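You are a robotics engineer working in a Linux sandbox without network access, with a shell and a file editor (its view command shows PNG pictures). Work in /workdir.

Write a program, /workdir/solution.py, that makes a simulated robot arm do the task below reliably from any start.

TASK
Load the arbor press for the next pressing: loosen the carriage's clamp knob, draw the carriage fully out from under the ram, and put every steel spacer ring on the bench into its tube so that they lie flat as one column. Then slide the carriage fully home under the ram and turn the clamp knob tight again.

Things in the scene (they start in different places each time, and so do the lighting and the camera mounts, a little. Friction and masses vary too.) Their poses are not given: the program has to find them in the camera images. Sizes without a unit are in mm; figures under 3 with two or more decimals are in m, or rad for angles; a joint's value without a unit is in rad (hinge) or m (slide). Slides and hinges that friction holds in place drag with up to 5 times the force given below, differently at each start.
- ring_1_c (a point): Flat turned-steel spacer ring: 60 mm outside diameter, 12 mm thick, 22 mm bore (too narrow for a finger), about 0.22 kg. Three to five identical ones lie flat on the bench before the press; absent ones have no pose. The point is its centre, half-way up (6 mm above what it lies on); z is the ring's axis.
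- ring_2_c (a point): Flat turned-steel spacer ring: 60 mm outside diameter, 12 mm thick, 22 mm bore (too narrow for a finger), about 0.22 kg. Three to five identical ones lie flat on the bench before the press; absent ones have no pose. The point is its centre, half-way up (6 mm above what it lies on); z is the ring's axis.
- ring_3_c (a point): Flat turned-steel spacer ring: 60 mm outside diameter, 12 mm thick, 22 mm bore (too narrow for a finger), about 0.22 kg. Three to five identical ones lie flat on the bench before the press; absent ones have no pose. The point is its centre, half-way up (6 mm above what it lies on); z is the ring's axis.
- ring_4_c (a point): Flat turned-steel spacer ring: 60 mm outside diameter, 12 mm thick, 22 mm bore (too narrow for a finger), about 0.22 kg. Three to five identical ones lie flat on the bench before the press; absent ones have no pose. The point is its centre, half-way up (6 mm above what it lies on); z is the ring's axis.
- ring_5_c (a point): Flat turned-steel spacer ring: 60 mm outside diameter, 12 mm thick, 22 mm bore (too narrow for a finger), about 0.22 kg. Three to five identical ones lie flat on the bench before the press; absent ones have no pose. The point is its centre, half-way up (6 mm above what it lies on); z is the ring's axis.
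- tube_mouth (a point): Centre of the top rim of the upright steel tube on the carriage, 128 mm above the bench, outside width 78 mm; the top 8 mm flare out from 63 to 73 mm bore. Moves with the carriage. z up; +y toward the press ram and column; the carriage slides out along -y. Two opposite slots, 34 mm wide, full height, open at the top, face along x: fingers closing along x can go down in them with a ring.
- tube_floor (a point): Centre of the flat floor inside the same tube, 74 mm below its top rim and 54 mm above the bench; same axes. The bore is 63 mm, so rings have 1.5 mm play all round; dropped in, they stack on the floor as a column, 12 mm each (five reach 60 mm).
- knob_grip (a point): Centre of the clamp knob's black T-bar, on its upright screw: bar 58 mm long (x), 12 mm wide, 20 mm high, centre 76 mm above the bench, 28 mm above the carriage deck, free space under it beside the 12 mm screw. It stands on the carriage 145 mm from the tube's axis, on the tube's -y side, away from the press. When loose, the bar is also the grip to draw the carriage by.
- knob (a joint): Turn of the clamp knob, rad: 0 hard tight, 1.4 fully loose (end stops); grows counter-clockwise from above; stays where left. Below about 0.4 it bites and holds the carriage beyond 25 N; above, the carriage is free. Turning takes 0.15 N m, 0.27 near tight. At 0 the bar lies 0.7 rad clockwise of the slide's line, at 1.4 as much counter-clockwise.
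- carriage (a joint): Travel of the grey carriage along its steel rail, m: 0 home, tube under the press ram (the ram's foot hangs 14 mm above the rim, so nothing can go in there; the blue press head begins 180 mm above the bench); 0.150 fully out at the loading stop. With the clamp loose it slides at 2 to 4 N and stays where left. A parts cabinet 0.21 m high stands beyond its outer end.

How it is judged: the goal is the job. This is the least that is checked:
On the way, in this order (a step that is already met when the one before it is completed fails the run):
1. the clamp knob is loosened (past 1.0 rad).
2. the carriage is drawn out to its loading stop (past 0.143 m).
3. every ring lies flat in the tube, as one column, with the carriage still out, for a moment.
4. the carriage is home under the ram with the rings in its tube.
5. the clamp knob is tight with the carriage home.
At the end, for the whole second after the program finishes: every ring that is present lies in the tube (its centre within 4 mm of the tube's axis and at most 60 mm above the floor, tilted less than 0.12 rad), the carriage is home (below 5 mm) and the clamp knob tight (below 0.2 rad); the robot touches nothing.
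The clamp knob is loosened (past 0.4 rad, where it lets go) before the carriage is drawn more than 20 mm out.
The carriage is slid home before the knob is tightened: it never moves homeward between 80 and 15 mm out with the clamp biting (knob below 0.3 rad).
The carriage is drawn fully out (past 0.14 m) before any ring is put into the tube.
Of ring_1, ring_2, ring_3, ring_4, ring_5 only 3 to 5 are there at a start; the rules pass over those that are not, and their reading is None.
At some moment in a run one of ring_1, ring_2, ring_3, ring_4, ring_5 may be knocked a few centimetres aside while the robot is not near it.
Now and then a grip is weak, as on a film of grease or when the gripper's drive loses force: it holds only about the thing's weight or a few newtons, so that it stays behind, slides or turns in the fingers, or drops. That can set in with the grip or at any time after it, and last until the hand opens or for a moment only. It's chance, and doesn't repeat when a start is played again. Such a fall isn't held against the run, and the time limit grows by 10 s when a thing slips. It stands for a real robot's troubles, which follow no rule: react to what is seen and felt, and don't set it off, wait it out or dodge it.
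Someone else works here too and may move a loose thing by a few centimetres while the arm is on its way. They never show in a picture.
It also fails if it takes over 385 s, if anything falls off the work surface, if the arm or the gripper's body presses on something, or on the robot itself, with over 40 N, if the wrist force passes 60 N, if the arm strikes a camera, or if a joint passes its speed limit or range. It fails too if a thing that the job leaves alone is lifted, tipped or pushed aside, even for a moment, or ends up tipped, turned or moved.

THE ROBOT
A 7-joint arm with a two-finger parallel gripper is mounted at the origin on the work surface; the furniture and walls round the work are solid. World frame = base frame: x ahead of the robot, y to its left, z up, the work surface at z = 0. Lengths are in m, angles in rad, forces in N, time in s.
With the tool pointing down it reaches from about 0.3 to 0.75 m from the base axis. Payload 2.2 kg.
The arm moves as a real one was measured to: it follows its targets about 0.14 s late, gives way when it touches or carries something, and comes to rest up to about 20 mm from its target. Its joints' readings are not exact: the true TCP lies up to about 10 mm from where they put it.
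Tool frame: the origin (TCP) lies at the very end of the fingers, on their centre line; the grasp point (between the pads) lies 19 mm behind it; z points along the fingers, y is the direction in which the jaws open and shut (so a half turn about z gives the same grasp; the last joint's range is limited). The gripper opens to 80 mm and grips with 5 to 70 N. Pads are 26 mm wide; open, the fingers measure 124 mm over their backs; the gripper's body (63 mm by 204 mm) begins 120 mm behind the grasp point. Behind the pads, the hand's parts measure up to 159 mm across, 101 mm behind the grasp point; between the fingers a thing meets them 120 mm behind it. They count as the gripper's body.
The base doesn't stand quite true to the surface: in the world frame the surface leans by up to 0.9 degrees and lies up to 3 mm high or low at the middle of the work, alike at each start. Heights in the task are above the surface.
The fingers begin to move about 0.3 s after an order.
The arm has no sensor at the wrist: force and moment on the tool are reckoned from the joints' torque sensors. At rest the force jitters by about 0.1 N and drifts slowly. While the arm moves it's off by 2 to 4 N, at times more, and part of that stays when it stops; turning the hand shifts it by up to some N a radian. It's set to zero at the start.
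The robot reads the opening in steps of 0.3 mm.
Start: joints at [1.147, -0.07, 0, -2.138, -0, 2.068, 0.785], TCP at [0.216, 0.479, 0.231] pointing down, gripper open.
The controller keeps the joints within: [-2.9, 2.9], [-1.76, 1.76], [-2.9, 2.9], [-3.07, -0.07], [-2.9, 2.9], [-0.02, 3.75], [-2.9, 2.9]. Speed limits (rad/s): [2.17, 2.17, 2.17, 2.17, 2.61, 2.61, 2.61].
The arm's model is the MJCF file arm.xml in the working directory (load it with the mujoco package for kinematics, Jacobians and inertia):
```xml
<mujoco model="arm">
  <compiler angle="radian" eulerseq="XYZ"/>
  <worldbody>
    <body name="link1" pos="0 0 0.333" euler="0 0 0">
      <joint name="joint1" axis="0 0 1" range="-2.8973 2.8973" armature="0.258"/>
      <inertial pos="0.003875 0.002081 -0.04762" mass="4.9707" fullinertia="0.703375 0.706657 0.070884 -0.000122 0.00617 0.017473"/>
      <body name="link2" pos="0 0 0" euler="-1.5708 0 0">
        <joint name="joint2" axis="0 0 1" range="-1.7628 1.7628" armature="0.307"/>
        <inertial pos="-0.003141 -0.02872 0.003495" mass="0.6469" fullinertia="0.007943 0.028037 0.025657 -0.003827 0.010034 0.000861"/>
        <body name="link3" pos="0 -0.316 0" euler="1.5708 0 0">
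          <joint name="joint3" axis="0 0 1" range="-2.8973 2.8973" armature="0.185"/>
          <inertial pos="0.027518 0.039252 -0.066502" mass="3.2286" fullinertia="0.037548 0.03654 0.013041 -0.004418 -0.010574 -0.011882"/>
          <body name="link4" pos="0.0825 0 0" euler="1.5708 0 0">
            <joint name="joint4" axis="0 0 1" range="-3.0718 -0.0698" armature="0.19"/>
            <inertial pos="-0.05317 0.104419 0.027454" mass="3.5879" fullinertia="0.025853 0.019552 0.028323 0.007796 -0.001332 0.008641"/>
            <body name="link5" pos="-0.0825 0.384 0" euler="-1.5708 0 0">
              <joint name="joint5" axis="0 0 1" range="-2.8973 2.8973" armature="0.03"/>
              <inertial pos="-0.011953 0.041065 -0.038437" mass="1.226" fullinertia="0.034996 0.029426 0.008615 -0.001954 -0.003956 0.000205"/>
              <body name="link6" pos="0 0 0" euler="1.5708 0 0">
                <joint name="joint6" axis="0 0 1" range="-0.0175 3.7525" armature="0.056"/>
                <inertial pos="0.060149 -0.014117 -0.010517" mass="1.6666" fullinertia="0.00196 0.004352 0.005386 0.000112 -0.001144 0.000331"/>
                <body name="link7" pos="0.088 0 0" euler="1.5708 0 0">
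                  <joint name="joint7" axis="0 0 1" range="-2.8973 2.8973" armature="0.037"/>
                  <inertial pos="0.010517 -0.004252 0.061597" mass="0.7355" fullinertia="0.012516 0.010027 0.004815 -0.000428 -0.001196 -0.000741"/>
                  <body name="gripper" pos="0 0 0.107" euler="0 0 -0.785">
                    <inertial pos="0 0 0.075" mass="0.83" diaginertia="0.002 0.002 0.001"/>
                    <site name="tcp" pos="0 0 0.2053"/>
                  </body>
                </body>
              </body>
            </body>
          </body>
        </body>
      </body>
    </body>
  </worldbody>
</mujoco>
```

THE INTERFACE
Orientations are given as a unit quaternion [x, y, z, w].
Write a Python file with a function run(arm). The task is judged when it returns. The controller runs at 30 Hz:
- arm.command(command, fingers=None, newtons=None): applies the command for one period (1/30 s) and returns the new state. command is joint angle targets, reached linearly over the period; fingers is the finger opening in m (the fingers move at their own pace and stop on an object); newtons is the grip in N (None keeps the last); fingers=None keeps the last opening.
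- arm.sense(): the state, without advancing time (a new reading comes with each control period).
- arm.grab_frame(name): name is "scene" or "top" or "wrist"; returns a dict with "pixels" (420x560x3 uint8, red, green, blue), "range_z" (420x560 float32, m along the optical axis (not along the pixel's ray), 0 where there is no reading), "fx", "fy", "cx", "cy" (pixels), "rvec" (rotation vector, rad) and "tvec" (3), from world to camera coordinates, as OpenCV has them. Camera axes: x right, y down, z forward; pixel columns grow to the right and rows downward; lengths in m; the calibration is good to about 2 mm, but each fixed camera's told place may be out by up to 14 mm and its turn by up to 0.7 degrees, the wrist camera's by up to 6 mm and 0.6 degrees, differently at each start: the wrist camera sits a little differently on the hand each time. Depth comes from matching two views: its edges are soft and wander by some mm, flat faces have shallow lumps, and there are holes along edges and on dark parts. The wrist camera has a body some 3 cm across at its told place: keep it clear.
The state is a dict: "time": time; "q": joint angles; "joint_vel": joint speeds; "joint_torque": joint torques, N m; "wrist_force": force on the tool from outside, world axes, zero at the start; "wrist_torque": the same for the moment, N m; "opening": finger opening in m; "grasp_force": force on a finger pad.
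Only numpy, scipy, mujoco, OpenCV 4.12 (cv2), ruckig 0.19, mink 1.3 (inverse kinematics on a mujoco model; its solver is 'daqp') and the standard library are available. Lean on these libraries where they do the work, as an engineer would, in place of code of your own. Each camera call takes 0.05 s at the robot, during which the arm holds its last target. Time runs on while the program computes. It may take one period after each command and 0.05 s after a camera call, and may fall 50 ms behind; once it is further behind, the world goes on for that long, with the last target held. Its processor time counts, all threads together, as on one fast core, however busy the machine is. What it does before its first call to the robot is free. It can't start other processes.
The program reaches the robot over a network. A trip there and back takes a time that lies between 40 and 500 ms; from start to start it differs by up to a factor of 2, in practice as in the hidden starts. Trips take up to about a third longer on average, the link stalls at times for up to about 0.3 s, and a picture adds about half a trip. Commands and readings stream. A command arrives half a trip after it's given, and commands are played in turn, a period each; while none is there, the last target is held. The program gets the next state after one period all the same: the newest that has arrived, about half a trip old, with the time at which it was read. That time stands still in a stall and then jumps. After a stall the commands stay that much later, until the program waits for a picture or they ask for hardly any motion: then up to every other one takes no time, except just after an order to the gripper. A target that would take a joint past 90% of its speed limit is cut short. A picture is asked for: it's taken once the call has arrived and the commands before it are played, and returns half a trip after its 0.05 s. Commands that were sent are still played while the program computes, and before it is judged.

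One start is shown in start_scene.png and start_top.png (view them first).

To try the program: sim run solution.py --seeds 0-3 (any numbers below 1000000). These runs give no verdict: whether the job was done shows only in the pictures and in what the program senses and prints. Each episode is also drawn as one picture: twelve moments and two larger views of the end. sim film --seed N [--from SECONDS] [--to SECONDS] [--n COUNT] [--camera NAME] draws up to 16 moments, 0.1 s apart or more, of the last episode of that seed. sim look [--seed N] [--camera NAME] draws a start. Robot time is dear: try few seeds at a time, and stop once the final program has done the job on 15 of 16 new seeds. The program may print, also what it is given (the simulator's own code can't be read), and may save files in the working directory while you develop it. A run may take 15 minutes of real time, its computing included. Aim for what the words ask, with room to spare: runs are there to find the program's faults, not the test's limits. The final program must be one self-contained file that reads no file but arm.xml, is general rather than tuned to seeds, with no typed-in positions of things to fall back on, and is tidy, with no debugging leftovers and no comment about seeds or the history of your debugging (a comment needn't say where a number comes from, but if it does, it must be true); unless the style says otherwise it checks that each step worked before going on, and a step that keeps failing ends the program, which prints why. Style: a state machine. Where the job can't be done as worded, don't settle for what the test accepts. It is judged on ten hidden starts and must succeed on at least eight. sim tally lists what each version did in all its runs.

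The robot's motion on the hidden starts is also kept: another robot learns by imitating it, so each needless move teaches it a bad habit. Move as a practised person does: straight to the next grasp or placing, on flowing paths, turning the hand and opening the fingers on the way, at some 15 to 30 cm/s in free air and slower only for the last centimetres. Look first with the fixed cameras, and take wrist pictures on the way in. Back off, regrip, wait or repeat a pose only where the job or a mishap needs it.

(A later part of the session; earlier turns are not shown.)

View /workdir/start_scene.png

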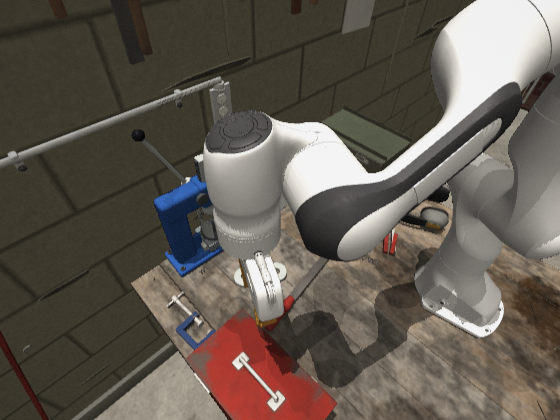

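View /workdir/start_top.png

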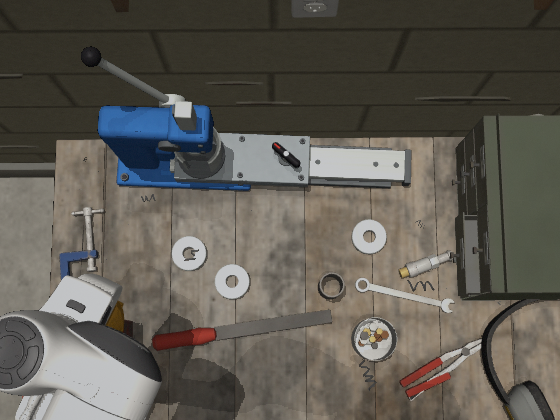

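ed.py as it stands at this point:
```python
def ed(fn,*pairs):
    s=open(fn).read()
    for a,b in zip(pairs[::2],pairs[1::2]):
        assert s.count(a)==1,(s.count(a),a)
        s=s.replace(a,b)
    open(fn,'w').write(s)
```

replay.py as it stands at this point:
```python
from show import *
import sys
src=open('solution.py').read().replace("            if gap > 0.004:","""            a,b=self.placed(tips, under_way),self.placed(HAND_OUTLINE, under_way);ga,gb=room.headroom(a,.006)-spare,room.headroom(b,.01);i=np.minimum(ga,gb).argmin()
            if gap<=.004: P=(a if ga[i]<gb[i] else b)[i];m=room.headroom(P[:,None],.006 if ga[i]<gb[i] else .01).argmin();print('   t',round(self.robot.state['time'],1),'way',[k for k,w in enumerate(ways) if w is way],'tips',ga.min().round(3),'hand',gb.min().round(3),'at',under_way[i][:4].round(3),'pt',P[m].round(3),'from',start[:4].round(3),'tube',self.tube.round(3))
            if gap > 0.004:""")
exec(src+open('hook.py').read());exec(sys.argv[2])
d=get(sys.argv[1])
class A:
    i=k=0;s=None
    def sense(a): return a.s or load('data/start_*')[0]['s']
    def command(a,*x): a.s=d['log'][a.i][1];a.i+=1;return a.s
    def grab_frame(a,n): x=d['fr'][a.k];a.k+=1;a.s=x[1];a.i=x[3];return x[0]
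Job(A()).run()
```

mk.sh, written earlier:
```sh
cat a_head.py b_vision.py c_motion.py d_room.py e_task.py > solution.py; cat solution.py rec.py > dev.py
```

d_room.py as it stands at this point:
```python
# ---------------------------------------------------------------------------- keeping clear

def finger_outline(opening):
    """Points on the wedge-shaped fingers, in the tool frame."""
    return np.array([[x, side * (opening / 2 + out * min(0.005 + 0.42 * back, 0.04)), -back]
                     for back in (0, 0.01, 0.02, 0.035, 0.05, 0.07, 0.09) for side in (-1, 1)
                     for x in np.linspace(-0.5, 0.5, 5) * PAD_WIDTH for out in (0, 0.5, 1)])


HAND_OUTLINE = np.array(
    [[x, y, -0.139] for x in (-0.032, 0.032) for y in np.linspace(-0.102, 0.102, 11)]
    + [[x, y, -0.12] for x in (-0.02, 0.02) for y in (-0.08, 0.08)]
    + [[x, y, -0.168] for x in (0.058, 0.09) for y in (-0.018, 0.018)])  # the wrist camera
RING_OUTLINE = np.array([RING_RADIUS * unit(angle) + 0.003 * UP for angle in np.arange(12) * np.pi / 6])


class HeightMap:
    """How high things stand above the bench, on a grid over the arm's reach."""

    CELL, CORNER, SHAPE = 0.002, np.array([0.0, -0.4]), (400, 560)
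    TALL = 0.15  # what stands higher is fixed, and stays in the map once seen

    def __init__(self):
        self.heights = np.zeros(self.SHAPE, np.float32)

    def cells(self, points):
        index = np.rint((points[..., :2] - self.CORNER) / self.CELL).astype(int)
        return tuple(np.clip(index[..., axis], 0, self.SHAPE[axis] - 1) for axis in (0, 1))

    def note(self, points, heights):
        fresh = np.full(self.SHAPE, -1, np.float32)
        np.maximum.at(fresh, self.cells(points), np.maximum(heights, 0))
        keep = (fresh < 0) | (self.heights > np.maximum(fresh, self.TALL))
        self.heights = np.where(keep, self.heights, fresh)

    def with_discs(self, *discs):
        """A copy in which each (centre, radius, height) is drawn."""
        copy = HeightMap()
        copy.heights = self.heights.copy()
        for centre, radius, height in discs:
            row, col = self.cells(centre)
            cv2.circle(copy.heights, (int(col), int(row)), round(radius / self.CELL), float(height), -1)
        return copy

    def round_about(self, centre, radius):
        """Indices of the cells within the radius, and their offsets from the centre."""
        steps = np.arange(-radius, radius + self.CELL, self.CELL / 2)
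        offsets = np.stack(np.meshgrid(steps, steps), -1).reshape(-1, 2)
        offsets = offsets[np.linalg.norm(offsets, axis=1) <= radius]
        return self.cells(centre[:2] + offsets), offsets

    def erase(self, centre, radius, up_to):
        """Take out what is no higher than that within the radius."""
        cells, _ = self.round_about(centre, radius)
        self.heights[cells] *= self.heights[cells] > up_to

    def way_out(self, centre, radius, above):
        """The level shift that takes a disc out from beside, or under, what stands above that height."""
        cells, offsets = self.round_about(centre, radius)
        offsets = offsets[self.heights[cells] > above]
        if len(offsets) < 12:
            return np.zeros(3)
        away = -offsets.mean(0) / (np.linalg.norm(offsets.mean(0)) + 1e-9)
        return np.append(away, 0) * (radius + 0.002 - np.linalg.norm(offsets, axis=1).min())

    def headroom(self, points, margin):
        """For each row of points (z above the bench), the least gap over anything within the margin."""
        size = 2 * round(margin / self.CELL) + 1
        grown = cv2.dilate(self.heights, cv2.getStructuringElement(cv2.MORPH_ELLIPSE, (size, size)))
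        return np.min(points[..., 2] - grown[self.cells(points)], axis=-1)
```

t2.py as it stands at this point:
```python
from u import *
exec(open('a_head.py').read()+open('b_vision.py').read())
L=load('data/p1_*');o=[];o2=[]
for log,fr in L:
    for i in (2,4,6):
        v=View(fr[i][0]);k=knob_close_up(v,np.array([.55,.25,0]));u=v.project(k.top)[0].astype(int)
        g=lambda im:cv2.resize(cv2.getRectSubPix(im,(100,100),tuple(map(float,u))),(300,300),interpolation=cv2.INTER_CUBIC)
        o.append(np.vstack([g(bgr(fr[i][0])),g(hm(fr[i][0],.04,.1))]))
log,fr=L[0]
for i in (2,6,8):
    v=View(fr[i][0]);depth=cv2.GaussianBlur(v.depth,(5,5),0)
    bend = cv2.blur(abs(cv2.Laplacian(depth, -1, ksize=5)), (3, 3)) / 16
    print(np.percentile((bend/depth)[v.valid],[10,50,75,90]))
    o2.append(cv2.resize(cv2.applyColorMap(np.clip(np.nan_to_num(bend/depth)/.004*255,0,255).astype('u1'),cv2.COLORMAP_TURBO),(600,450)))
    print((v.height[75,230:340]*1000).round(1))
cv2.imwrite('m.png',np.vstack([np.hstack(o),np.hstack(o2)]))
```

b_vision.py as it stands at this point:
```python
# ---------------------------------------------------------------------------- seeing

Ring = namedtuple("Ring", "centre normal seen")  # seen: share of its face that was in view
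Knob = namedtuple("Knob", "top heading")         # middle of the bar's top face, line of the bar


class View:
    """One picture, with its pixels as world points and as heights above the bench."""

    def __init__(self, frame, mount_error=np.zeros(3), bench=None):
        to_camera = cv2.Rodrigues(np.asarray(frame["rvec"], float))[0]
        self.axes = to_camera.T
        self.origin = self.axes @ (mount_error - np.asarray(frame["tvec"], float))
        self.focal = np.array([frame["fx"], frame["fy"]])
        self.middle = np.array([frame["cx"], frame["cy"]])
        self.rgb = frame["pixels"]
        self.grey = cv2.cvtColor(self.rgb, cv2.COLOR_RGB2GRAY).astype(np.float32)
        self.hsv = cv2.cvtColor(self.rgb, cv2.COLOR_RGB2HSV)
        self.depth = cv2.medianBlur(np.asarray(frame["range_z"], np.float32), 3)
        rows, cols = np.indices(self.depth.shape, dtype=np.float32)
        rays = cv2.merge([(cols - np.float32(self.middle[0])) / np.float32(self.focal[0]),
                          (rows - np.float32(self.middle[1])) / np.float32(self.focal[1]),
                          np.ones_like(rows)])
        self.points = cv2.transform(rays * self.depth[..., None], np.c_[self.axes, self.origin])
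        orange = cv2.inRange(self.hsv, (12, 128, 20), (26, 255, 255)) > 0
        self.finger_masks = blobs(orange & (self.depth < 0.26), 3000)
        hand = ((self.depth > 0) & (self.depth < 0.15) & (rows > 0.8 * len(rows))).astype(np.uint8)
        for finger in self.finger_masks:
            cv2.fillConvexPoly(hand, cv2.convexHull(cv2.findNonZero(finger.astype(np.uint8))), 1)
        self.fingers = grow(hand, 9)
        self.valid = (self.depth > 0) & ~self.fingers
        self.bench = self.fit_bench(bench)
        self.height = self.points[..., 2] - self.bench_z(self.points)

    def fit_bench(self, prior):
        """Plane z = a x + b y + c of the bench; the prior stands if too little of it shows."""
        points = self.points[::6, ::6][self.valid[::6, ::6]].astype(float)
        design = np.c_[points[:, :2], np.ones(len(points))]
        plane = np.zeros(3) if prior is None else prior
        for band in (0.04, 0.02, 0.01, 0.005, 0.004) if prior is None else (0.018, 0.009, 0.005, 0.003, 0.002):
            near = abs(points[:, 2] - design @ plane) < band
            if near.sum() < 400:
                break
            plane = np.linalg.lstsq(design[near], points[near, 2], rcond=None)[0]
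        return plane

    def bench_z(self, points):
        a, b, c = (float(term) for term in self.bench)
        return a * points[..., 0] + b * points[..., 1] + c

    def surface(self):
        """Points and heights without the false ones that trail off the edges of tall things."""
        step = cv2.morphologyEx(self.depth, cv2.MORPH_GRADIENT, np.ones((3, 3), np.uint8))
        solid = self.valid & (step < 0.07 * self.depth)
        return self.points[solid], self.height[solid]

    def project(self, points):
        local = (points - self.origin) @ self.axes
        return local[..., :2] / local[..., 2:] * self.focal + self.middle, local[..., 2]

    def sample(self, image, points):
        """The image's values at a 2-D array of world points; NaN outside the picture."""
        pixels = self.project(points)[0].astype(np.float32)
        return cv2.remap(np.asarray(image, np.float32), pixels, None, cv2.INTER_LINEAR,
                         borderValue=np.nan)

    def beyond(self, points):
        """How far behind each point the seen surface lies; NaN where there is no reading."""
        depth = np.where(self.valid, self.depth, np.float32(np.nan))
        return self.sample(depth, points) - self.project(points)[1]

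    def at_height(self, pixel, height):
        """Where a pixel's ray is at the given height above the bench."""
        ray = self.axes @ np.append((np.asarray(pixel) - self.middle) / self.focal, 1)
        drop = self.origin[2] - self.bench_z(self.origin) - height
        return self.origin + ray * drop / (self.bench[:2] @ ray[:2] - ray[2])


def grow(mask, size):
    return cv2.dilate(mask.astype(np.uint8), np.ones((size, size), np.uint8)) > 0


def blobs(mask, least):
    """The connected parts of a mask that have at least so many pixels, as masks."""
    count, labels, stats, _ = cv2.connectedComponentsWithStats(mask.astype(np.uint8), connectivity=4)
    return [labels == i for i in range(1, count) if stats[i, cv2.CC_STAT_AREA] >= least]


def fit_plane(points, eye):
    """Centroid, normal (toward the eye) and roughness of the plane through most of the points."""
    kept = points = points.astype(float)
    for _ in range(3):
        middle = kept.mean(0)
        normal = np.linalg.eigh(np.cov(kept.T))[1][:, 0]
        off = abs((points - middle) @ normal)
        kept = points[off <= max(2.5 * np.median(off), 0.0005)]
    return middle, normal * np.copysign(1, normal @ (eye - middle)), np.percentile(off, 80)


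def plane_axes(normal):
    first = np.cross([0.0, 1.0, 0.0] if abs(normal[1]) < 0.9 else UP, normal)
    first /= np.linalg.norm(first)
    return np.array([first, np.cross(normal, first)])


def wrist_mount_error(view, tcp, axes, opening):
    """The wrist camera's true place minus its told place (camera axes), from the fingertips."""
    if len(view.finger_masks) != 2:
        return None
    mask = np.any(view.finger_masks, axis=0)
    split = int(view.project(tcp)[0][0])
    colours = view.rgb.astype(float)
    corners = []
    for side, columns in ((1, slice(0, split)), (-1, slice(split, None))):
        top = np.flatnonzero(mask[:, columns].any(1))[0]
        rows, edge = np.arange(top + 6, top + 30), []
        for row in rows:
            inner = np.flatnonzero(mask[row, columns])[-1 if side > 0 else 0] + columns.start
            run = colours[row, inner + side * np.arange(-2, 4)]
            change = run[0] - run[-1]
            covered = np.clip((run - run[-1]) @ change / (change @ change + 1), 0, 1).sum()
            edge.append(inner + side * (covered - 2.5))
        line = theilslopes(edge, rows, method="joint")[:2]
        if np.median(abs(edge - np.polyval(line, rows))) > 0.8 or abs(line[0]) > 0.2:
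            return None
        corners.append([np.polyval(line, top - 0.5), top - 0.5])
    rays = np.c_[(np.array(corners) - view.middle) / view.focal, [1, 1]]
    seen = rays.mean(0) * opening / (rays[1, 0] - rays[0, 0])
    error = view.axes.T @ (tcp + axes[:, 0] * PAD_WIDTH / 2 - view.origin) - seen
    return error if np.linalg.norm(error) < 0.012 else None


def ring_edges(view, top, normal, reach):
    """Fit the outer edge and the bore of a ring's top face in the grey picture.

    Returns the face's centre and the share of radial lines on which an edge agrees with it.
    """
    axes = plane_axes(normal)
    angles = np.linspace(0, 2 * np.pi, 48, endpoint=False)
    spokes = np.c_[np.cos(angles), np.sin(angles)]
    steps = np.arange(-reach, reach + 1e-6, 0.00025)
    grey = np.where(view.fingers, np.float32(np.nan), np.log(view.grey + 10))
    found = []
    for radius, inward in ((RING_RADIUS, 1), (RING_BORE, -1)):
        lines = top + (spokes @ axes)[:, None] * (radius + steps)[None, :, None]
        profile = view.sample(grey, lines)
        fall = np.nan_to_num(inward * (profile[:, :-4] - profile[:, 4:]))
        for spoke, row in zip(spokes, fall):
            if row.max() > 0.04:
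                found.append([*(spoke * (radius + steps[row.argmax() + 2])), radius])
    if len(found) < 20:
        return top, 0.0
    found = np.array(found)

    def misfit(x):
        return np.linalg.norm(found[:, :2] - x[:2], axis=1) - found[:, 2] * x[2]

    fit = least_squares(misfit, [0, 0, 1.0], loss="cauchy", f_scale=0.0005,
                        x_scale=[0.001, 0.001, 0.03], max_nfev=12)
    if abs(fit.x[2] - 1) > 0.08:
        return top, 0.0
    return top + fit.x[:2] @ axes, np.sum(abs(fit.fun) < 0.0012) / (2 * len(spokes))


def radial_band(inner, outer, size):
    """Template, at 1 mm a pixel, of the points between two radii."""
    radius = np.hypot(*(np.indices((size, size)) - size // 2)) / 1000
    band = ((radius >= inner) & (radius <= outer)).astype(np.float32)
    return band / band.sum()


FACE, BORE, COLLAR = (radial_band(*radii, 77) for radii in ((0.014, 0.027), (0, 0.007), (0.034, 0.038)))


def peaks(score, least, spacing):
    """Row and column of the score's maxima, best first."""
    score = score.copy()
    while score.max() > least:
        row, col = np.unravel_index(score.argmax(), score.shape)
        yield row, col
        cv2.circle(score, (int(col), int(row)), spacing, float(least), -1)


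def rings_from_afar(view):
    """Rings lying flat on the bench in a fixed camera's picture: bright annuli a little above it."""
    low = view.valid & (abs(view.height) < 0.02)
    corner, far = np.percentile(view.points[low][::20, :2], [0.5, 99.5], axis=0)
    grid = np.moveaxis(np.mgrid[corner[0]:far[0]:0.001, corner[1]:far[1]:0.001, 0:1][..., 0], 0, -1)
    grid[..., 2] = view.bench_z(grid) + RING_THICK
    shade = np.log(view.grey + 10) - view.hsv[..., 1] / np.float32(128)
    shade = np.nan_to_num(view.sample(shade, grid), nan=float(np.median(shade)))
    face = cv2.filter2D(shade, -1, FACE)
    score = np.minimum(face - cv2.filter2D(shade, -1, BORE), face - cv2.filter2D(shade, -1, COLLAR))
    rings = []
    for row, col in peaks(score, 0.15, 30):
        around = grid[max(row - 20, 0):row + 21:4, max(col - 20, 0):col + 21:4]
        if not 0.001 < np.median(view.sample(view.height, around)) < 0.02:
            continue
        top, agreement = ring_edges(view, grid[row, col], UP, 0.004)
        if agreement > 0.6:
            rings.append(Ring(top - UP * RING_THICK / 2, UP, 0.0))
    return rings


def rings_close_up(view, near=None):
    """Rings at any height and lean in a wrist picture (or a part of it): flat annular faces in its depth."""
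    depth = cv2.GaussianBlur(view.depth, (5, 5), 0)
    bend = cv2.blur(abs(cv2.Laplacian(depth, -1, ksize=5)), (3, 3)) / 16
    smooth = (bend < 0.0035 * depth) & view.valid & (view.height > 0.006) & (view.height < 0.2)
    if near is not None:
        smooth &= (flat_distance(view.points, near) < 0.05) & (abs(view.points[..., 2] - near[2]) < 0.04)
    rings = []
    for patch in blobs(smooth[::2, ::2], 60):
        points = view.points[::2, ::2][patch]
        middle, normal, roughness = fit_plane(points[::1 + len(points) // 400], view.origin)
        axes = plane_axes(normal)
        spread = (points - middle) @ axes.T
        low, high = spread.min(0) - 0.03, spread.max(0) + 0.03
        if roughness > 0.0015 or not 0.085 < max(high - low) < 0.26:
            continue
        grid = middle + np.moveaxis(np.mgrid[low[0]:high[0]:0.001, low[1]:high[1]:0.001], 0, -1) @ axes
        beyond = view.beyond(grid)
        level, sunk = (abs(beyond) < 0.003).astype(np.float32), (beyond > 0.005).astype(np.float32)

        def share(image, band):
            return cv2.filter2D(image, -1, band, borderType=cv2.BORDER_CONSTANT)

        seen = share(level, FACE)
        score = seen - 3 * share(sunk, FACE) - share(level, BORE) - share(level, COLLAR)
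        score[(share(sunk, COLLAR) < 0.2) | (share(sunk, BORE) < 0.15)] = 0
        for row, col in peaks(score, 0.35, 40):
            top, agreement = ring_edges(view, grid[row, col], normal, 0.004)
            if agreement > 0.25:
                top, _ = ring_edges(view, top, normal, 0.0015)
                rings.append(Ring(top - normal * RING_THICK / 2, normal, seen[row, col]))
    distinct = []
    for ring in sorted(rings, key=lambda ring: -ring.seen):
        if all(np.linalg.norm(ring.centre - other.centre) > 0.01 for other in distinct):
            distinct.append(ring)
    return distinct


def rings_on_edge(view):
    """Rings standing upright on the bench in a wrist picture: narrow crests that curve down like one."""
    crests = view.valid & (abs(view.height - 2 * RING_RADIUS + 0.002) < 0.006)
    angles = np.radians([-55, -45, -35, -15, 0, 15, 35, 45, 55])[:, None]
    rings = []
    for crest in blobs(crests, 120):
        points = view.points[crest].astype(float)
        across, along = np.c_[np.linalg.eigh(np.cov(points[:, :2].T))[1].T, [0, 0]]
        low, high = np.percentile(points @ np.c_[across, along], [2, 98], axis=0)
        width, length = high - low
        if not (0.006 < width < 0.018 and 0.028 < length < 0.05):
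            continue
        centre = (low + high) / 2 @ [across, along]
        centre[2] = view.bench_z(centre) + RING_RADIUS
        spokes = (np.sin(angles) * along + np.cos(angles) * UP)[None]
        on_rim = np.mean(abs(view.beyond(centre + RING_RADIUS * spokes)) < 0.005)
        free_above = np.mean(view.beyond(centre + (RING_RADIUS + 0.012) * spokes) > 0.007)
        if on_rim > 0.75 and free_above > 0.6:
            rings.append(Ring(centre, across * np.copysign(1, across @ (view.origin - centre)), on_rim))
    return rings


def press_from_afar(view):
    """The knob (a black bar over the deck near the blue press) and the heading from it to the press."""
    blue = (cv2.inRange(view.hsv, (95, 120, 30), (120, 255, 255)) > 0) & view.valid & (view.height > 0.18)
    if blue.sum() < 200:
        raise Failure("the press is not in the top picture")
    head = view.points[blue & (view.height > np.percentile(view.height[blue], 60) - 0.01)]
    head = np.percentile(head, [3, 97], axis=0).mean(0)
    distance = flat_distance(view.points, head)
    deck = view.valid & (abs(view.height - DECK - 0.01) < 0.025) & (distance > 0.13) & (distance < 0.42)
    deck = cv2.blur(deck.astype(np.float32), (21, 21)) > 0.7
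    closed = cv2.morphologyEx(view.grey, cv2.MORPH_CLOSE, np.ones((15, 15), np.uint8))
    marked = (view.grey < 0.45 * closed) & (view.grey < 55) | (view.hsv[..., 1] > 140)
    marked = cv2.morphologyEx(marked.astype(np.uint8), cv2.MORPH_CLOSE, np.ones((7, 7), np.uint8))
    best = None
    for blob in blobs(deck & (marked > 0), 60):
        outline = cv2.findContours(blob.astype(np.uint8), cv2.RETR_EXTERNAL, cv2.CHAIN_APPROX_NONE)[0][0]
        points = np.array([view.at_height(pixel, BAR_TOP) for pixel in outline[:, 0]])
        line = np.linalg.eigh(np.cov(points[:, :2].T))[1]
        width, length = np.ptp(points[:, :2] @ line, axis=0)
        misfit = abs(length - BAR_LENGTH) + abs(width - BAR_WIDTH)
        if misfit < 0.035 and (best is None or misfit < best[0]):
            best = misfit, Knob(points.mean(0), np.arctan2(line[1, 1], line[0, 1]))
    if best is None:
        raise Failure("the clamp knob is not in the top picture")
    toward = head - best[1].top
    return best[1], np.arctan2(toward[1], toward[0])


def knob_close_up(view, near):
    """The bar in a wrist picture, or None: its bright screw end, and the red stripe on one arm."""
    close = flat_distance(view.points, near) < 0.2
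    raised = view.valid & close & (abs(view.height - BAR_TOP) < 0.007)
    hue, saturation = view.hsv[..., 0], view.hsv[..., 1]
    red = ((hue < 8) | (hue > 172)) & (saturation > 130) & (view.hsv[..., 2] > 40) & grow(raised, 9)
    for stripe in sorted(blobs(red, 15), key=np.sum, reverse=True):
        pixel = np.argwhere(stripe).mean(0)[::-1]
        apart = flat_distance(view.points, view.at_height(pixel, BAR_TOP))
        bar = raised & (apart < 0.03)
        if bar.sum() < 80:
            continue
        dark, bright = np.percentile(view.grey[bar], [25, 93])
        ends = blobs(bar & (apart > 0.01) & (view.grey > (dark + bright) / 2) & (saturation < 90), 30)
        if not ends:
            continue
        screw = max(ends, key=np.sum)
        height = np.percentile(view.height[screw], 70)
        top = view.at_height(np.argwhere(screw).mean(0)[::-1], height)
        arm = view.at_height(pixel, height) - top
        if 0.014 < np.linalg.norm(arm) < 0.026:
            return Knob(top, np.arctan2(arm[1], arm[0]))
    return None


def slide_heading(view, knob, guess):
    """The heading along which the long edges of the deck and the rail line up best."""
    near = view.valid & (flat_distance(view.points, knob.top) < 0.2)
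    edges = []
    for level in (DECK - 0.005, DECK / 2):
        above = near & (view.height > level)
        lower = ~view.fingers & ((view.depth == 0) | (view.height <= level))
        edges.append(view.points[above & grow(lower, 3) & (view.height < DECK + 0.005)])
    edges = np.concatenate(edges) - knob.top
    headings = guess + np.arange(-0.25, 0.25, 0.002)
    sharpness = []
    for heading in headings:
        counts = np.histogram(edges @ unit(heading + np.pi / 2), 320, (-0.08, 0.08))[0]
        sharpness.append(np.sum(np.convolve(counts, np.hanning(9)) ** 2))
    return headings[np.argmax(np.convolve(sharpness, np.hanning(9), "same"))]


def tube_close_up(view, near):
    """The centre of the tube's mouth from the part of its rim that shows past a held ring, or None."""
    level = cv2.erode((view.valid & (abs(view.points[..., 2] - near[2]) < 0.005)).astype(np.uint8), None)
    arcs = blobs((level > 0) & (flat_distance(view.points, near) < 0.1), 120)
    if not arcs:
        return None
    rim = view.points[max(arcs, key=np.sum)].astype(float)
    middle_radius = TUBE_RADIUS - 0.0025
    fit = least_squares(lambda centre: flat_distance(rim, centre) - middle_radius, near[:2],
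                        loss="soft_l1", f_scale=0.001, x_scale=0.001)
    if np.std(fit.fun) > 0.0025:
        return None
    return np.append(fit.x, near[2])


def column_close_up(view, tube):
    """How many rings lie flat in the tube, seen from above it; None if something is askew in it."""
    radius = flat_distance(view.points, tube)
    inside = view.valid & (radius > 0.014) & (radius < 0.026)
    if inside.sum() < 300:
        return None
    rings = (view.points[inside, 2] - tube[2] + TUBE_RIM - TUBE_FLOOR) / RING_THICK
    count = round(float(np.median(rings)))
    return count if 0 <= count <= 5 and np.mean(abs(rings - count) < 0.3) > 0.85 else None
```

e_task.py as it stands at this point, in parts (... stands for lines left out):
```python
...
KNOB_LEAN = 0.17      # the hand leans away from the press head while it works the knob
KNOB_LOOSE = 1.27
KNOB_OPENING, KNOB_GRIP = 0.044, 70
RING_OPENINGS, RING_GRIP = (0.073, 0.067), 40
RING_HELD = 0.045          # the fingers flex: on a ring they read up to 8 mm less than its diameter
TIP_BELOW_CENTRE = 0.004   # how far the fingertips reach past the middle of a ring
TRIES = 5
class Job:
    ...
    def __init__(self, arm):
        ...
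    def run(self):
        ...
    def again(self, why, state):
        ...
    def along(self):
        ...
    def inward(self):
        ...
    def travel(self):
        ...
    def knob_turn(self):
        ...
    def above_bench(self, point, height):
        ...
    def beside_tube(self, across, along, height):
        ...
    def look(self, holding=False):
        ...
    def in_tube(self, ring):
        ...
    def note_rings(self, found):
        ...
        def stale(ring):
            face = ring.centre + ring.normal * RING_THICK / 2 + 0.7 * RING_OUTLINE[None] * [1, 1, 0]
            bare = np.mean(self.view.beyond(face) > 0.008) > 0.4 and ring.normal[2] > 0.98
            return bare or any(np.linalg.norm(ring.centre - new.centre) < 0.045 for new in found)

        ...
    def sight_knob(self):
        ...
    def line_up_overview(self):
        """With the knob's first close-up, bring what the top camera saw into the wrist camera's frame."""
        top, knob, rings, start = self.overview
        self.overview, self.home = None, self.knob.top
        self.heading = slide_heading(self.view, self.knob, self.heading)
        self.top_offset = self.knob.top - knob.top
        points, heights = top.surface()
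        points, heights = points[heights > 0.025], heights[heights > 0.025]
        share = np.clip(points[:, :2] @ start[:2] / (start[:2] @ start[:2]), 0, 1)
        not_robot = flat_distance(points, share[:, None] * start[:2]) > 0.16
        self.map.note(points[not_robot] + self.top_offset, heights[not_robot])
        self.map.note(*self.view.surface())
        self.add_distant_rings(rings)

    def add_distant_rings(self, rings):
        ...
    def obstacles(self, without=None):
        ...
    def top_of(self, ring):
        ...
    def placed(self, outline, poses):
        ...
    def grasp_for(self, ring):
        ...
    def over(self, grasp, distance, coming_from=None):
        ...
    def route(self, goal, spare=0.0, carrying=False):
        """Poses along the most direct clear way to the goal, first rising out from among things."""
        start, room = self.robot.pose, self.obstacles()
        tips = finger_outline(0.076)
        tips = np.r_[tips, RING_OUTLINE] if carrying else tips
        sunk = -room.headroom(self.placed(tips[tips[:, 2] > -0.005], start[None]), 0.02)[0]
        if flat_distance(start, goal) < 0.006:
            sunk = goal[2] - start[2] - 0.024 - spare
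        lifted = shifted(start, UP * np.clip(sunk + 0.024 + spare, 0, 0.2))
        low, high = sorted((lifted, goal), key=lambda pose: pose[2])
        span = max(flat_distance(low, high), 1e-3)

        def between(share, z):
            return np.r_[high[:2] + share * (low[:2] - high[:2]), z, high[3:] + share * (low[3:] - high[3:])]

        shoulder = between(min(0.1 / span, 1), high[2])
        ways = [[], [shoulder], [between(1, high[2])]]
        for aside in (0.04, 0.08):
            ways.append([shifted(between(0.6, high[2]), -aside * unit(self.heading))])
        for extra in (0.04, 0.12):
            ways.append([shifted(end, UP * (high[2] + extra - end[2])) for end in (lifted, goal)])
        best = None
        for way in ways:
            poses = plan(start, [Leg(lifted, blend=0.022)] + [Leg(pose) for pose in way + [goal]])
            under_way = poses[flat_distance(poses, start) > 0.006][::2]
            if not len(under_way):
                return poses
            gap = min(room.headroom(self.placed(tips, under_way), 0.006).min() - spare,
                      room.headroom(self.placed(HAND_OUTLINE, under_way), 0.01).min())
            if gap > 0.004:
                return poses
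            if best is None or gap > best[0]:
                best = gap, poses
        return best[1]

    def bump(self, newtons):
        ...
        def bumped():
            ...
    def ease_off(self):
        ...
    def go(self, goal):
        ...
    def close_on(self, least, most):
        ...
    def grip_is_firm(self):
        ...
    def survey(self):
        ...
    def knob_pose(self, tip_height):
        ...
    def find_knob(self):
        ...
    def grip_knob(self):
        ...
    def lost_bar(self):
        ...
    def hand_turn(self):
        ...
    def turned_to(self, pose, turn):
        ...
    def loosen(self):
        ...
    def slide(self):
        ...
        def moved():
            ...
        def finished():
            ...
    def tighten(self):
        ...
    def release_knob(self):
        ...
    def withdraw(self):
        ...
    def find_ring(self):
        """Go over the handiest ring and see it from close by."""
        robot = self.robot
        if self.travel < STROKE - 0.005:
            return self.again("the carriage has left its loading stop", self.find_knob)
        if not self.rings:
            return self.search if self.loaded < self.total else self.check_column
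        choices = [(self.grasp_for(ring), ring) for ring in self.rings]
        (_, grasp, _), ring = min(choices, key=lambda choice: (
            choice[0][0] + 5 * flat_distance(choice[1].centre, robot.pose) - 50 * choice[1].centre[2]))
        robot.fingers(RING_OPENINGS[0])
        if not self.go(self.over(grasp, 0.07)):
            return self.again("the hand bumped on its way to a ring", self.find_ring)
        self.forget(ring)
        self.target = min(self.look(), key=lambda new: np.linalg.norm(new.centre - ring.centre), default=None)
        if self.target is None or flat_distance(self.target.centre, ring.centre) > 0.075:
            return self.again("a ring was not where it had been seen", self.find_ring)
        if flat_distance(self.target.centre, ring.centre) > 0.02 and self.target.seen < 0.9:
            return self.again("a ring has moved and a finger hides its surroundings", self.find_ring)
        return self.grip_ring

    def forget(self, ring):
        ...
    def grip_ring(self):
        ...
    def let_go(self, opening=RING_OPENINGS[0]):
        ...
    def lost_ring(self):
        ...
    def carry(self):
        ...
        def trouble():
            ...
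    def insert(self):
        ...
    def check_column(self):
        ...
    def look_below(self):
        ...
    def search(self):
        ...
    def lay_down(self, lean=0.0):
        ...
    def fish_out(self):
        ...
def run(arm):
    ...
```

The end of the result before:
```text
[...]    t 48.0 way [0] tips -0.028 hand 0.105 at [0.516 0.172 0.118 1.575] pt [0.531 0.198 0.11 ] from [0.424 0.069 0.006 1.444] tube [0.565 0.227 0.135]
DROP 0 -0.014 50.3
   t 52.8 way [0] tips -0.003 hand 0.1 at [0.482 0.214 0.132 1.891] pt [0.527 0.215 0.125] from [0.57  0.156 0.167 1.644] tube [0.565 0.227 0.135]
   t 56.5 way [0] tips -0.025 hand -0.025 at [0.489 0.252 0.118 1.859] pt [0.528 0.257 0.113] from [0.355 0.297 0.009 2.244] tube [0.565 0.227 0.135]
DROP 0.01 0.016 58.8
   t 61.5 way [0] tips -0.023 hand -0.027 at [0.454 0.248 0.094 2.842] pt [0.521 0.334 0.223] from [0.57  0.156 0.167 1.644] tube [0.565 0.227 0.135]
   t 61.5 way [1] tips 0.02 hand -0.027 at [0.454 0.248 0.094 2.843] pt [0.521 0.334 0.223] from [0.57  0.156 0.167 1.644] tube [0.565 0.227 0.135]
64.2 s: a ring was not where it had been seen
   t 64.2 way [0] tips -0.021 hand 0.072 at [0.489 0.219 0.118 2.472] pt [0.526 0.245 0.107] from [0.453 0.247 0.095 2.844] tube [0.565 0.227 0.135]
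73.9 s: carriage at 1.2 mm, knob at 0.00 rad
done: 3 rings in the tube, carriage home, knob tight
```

```bash
cd /workdir; python - <<'E'
from ed import ed
ed('d_room.py','''    def note(self, points, heights):
        fresh''','''    def note(self, points, heights, overview=False):
        """Enter what a picture shows. Only the overview adds tall things; later ones refine their edges."""
        fresh''','''        keep = (fresh < 0) | (self.heights > np.maximum(fresh, self.TALL))
''','''        if not overview:
            fresh[(fresh > self.TALL) & ~grow(self.heights > self.TALL, 9)] = -1
        keep = (fresh < 0) | (self.heights > np.maximum(fresh, self.TALL))
''',"TALL = 0.15 ","TALL = 0.14 ")
ed('b_vision.py',"grow(hand, 9)","grow(hand, 11)")
ed('e_task.py',"heights[not_robot])","heights[not_robot], overview=True)",
'''            face = ring.centre + ring.normal * RING_THICK / 2 + 0.7 * RING_OUTLINE[None] * [1, 1, 0]
            bare = np.mean(self.view.beyond(face) > 0.008) > 0.4 and ring.normal[2] > 0.98
''','''            face = ring.centre + ring.normal * RING_THICK / 2 + 0.7 * RING_OUTLINE[:, :2] @ plane_axes(ring.normal)
            bare = np.mean(self.view.beyond(face[None]) > 0.008) > (0.4 if ring.normal[2] > 0.9 else 0.8)
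''',
'''        for aside in (0.04, 0.08):
            ways.append([shifted(between(0.6, high[2]), -aside * unit(self.heading))])
''','''        past_press = (high - low)[:3] @ self.along * self.along
        for share, wide in ((0.6, 0), (0.9, 0), (0.9, 0.03)):
            ways.append([shifted(between(1, high[2]), share * past_press + wide * self.inward)])
''',
'''        (_, grasp, _), ring = min(choices, key=lambda choice: (
            choice[0][0] + 5 * flat_distance(choice[1].centre, robot.pose) - 50 * choice[1].centre[2]))
''','''        (_, grasp, _), ring = min(choices, key=lambda choice: (
            choice[0][0] + 8 * flat_distance(choice[1].centre, robot.pose) - 50 * self.top_of(choice[1])))
''')
ed('replay.py','exec(src+','src=src.replace("        (_, grasp, _), ring = min(","        print([(round(c[0][0],2),c[0][1][[0,1,3,4]].round(2).tolist()) for c in choices])\\n        (_, grasp, _), ring = min(")\nexec(src+')
E
sh mk.sh; python replay.py 261456 "OFFS+=[(.03,.012),(.018,-.01),(0,.022),(.01,-.035)]" 2>&1 | cut -c1-190| head -20; python replay.py 583242 "OFFS+=[(.012,0),(.025,.008),(0,-.014),(.01,.016)]" 2>&1 | cut -c1-190 | head -40
```

```text
11.2 s: carriage at 150.2 mm, knob at 1.27 rad
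[(np.float64(0.89), [0.41, 0.17, 2.68, 0.0]), (np.float64(0.31), [0.42, 0.06, 1.48, 0.0]), (np.float64(0.26), [0.4, 0.38, 1.98, 0.0])]
   t 15.1 way [0] tips -0.018 hand 0.091 at [0.52  0.206 0.127 1.484] pt [0.547 0.218 0.121] from [0.424 0.058 0.005 1.484] tube [0.554 0.258 0.134]
DROP 0.03 0.012 18.7
[(np.float64(0.0), [0.38, 0.25, 1.48, 0.0]), (np.float64(0.7), [0.4, 0.38, 2.18, 0.0]), (np.float64(0.5), [0.41, 0.17, 0.98, 0.0])]
   t 27.0 way [0] tips -0.036 hand 0.076 at [0.469 0.254 0.106 1.484] pt [0.51  0.263 0.102] from [0.379 0.25  0.008 1.484] tube [0.554 0.258 0.134]
DROP 0.018 -0.01 29.3
[(np.float64(0.8), [0.4, 0.38, 2.28, 0.0]), (np.float64(0.1), [0.41, 0.17, 1.38, 0.0])]
   t 35.8 way [0] tips -0.014 hand 0.108 at [0.493 0.223 0.132 1.443] pt [0.52  0.235 0.125] from [0.408 0.175 0.007 1.384] tube [0.554 0.258 0.134]
DROP 0 0.022 38.7
[(np.float64(0.7), [0.46, 0.35, 1.38, 0.0])]
   t 41.4 way [0] tips -0.026 hand 0.073 at [0.486 0.296 0.108 1.417] pt [0.521 0.277 0.102] from [0.547 0.188 0.167 1.484] tube [0.554 0.258 0.134]
   t 41.4 way [1] tips 0.001 hand 0.077 at [0.478 0.31  0.125 1.408] pt [0.522 0.289 0.129] from [0.547 0.188 0.167 1.484] tube [0.554 0.258 0.134]
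   t 45.8 way [0] tips -0.043 hand 0.02 at [0.495 0.313 0.101 1.365] pt [0.531 0.299 0.095] from [0.455 0.35  0.009 1.284] tube [0.554 0.258 0.134]
DROP 0.01 -0.035 48.0
[(np.float64(0.7), [0.45, 0.17, 0.78, -0.0])]
   t 55.6 way [0] tips -0.027 hand 0.119 at [0.495 0.211 0.119 1.104] pt [0.52  0.228 0.111] from [0.445 0.172 0.007 0.784] tube [0.554 0.258 0.134]
61.0 s: ring 3 placed
70.4 s: carriage at 0.1 mm, knob at 0.01 rad
done: 3 rings in the tube, carriage home, knob tight
10.0 s: carriage at 151.3 mm, knob at 1.27 rad
[(np.float64(1.29), [0.42, 0.07, 3.24, 0.0]), (np.float64(0.26), [0.4, 0.38, 2.14, 0.0]), (np.float64(0.69), [0.34, 0.31, 2.64, 0.0])]
13.3 s: a ring was not where it had been seen
[(np.float64(0.72), [0.4, 0.38, 3.24, 0.0]), (np.float64(0.72), [0.34, 0.31, 3.24, 0.0])]
   t 18.5 way [0] tips -0.132 hand -0.091 at [0.48  0.305 0.103 2.449] pt [0.527 0.341 0.132] from [0.397 0.383 0.01  3.244] tube [0.565 0.226 0.135]
   t 18.5 way [1] tips -0.092 hand -0.055 at [0.475 0.31  0.138 2.503] pt [0.52  0.349 0.166] from [0.397 0.383 0.01  3.244] tube [0.565 0.226 0.135]
   t 18.5 way [2] tips -0.077 hand -0.034 at [0.483 0.302 0.157 2.42 ] pt [0.526 0.341 0.186] from [0.397 0.383 0.01  3.244] tube [0.565 0.226 0.135]
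DROP 0.012 0 22.1
[(np.float64(0.0), [0.34, 0.31, 1.64, 0.0])]
   t 24.7 way [0] tips 0.002 hand 0.106 at [0.488 0.211 0.137 1.644] pt [0.531 0.201 0.13 ] from [0.57  0.156 0.167 1.644] tube [0.565 0.227 0.135]
   t 28.4 way [0] tips -0.023 hand 0.042 at [0.487 0.256 0.119 1.644] pt [0.53  0.253 0.115] from [0.336 0.313 0.009 1.644] tube [0.565 0.227 0.135]
DROP 0.025 0.008 30.9
33.5 s: a ring stood askew in the tube
   t 36.4 way [0] tips -0.039 hand 0.074 at [0.482 0.244 0.134 1.644] pt [0.52  0.234 0.124] from [0.565 0.227 0.091 1.644] tube [0.565 0.227 0.135]
   t 42.8 way [0] tips -0.011 hand 0.09 at [0.477 0.223 0.122 1.642] pt [0.521 0.213 0.117] from [0.427 0.259 0.096 1.64 ] tube [0.565 0.227 0.135]
[(np.float64(3.3), [0.42, 0.26, 2.84, 0.5]), (np.float64(0.7), [0.42, 0.07, 1.44, 0.0])]
   t 44.6 way [0] tips -0.022 hand -0.027 at [0.454 0.248 0.094 2.842] pt [0.521 0.334 0.223] from [0.57  0.157 0.168 1.644] tube [0.565 0.227 0.135]
   t 44.6 way [1] tips 0.021 hand -0.027 at [0.454 0.248 0.094 2.843] pt [0.521 0.334 0.223] from [0.57  0.157 0.168 1.644] tube [0.565 0.227 0.135]
46.5 s: a ring was not where it had been seen
[(np.float64(0.63), [0.42, 0.07, 1.94, 0.0])]
50.3 s: a ring was not where it had been seen
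[(np.float64(2.14), [0.42, 0.26, 3.24, 0.5])]
   t 50.3 way [0] tips -0.008 hand -0.124 at [0.457 0.26  0.096 3.233] pt [0.541 0.371 0.194] from [0.565 0.226 0.156 1.944] tube [0.565 0.227 0.135]
   t 50.3 way [1] tips 0.021 hand -0.122 at [0.456 0.261 0.095 3.244] pt [0.54  0.372 0.193] from [0.565 0.226 0.156 1.944] tube [0.565 0.227 0.135]
   t 50.3 way [2] tips 0.021 hand -0.122 at [0.456 0.261 0.095 3.244] pt [0.54  0.372 0.193] from [0.565 0.226 0.156 1.944] tube [0.565 0.227 0.135]
   t 50.3 way [3] tips 0.02 hand -0.122 at [0.456 0.261 0.095 3.244] pt [0.54  0.372 0.193] from [0.565 0.226 0.156 1.944] tube [0.565 0.227 0.135]
   t 50.3 way [4] tips 0.019 hand -0.122 at [0.456 0.261 0.095 3.244] pt [0.54  0.372 0.193] from [0.565 0.226 0.156 1.944] tube [0.565 0.227 0.135]
   t 50.3 way [5] tips 0.02 hand -0.122 at [0.456 0.261 0.095 3.244] pt [0.54  0.372 0.193] from [0.565 0.226 0.156 1.944] tube [0.565 0.227 0.135]
   t 50.3 way [6] tips 0.061 hand -0.122 at [0.456 0.261 0.095 3.244] pt [0.54  0.372 0.193] from [0.565 0.226 0.156 1.944] tube [0.565 0.227 0.135]
   t 50.3 way [7] tips 0.08 hand -0.122 at [0.456 0.261 0.095 3.244] pt [0.54  0.372 0.193] from [0.565 0.226 0.156 1.944] tube [0.565 0.227 0.135]
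52.8 s: a ring was not where it had been seen
[(np.float64(0.74), [0.36, 0.3, 3.04, 0.0])]
   t 56.5 way [0] tips -0.023 hand -0.025 at [0.439 0.269 0.091 2.485] pt [0.526 0.33  0.224] from [0.355 0.297 0.009 3.044] tube [0.565 0.227 0.135]
DROP 0 -0.014 58.8
65.9 s: the fingers missed the knob
64.2 s: the knob was not in the hand's view
   t 64.2 way [0] tips -0.026 hand 0.078 at [0.481 0.208 0.11  2.197] pt [0.523 0.223 0.102] from [0.453 0.247 0.095 2.197] tube [0.565 0.227 0.135]
   t 64.2 way [1] tips -0.015 hand 0.08 at [0.478 0.212 0.121 2.197] pt [0.52  0.227 0.113] from [0.453 0.247 0.095 2.197] tube [0.565 0.227 0.135]
73.9 s: carriage at 1.2 mm, knob at 0.00 rad
done: 3 rings in the tube, carriage home, knob tight
```

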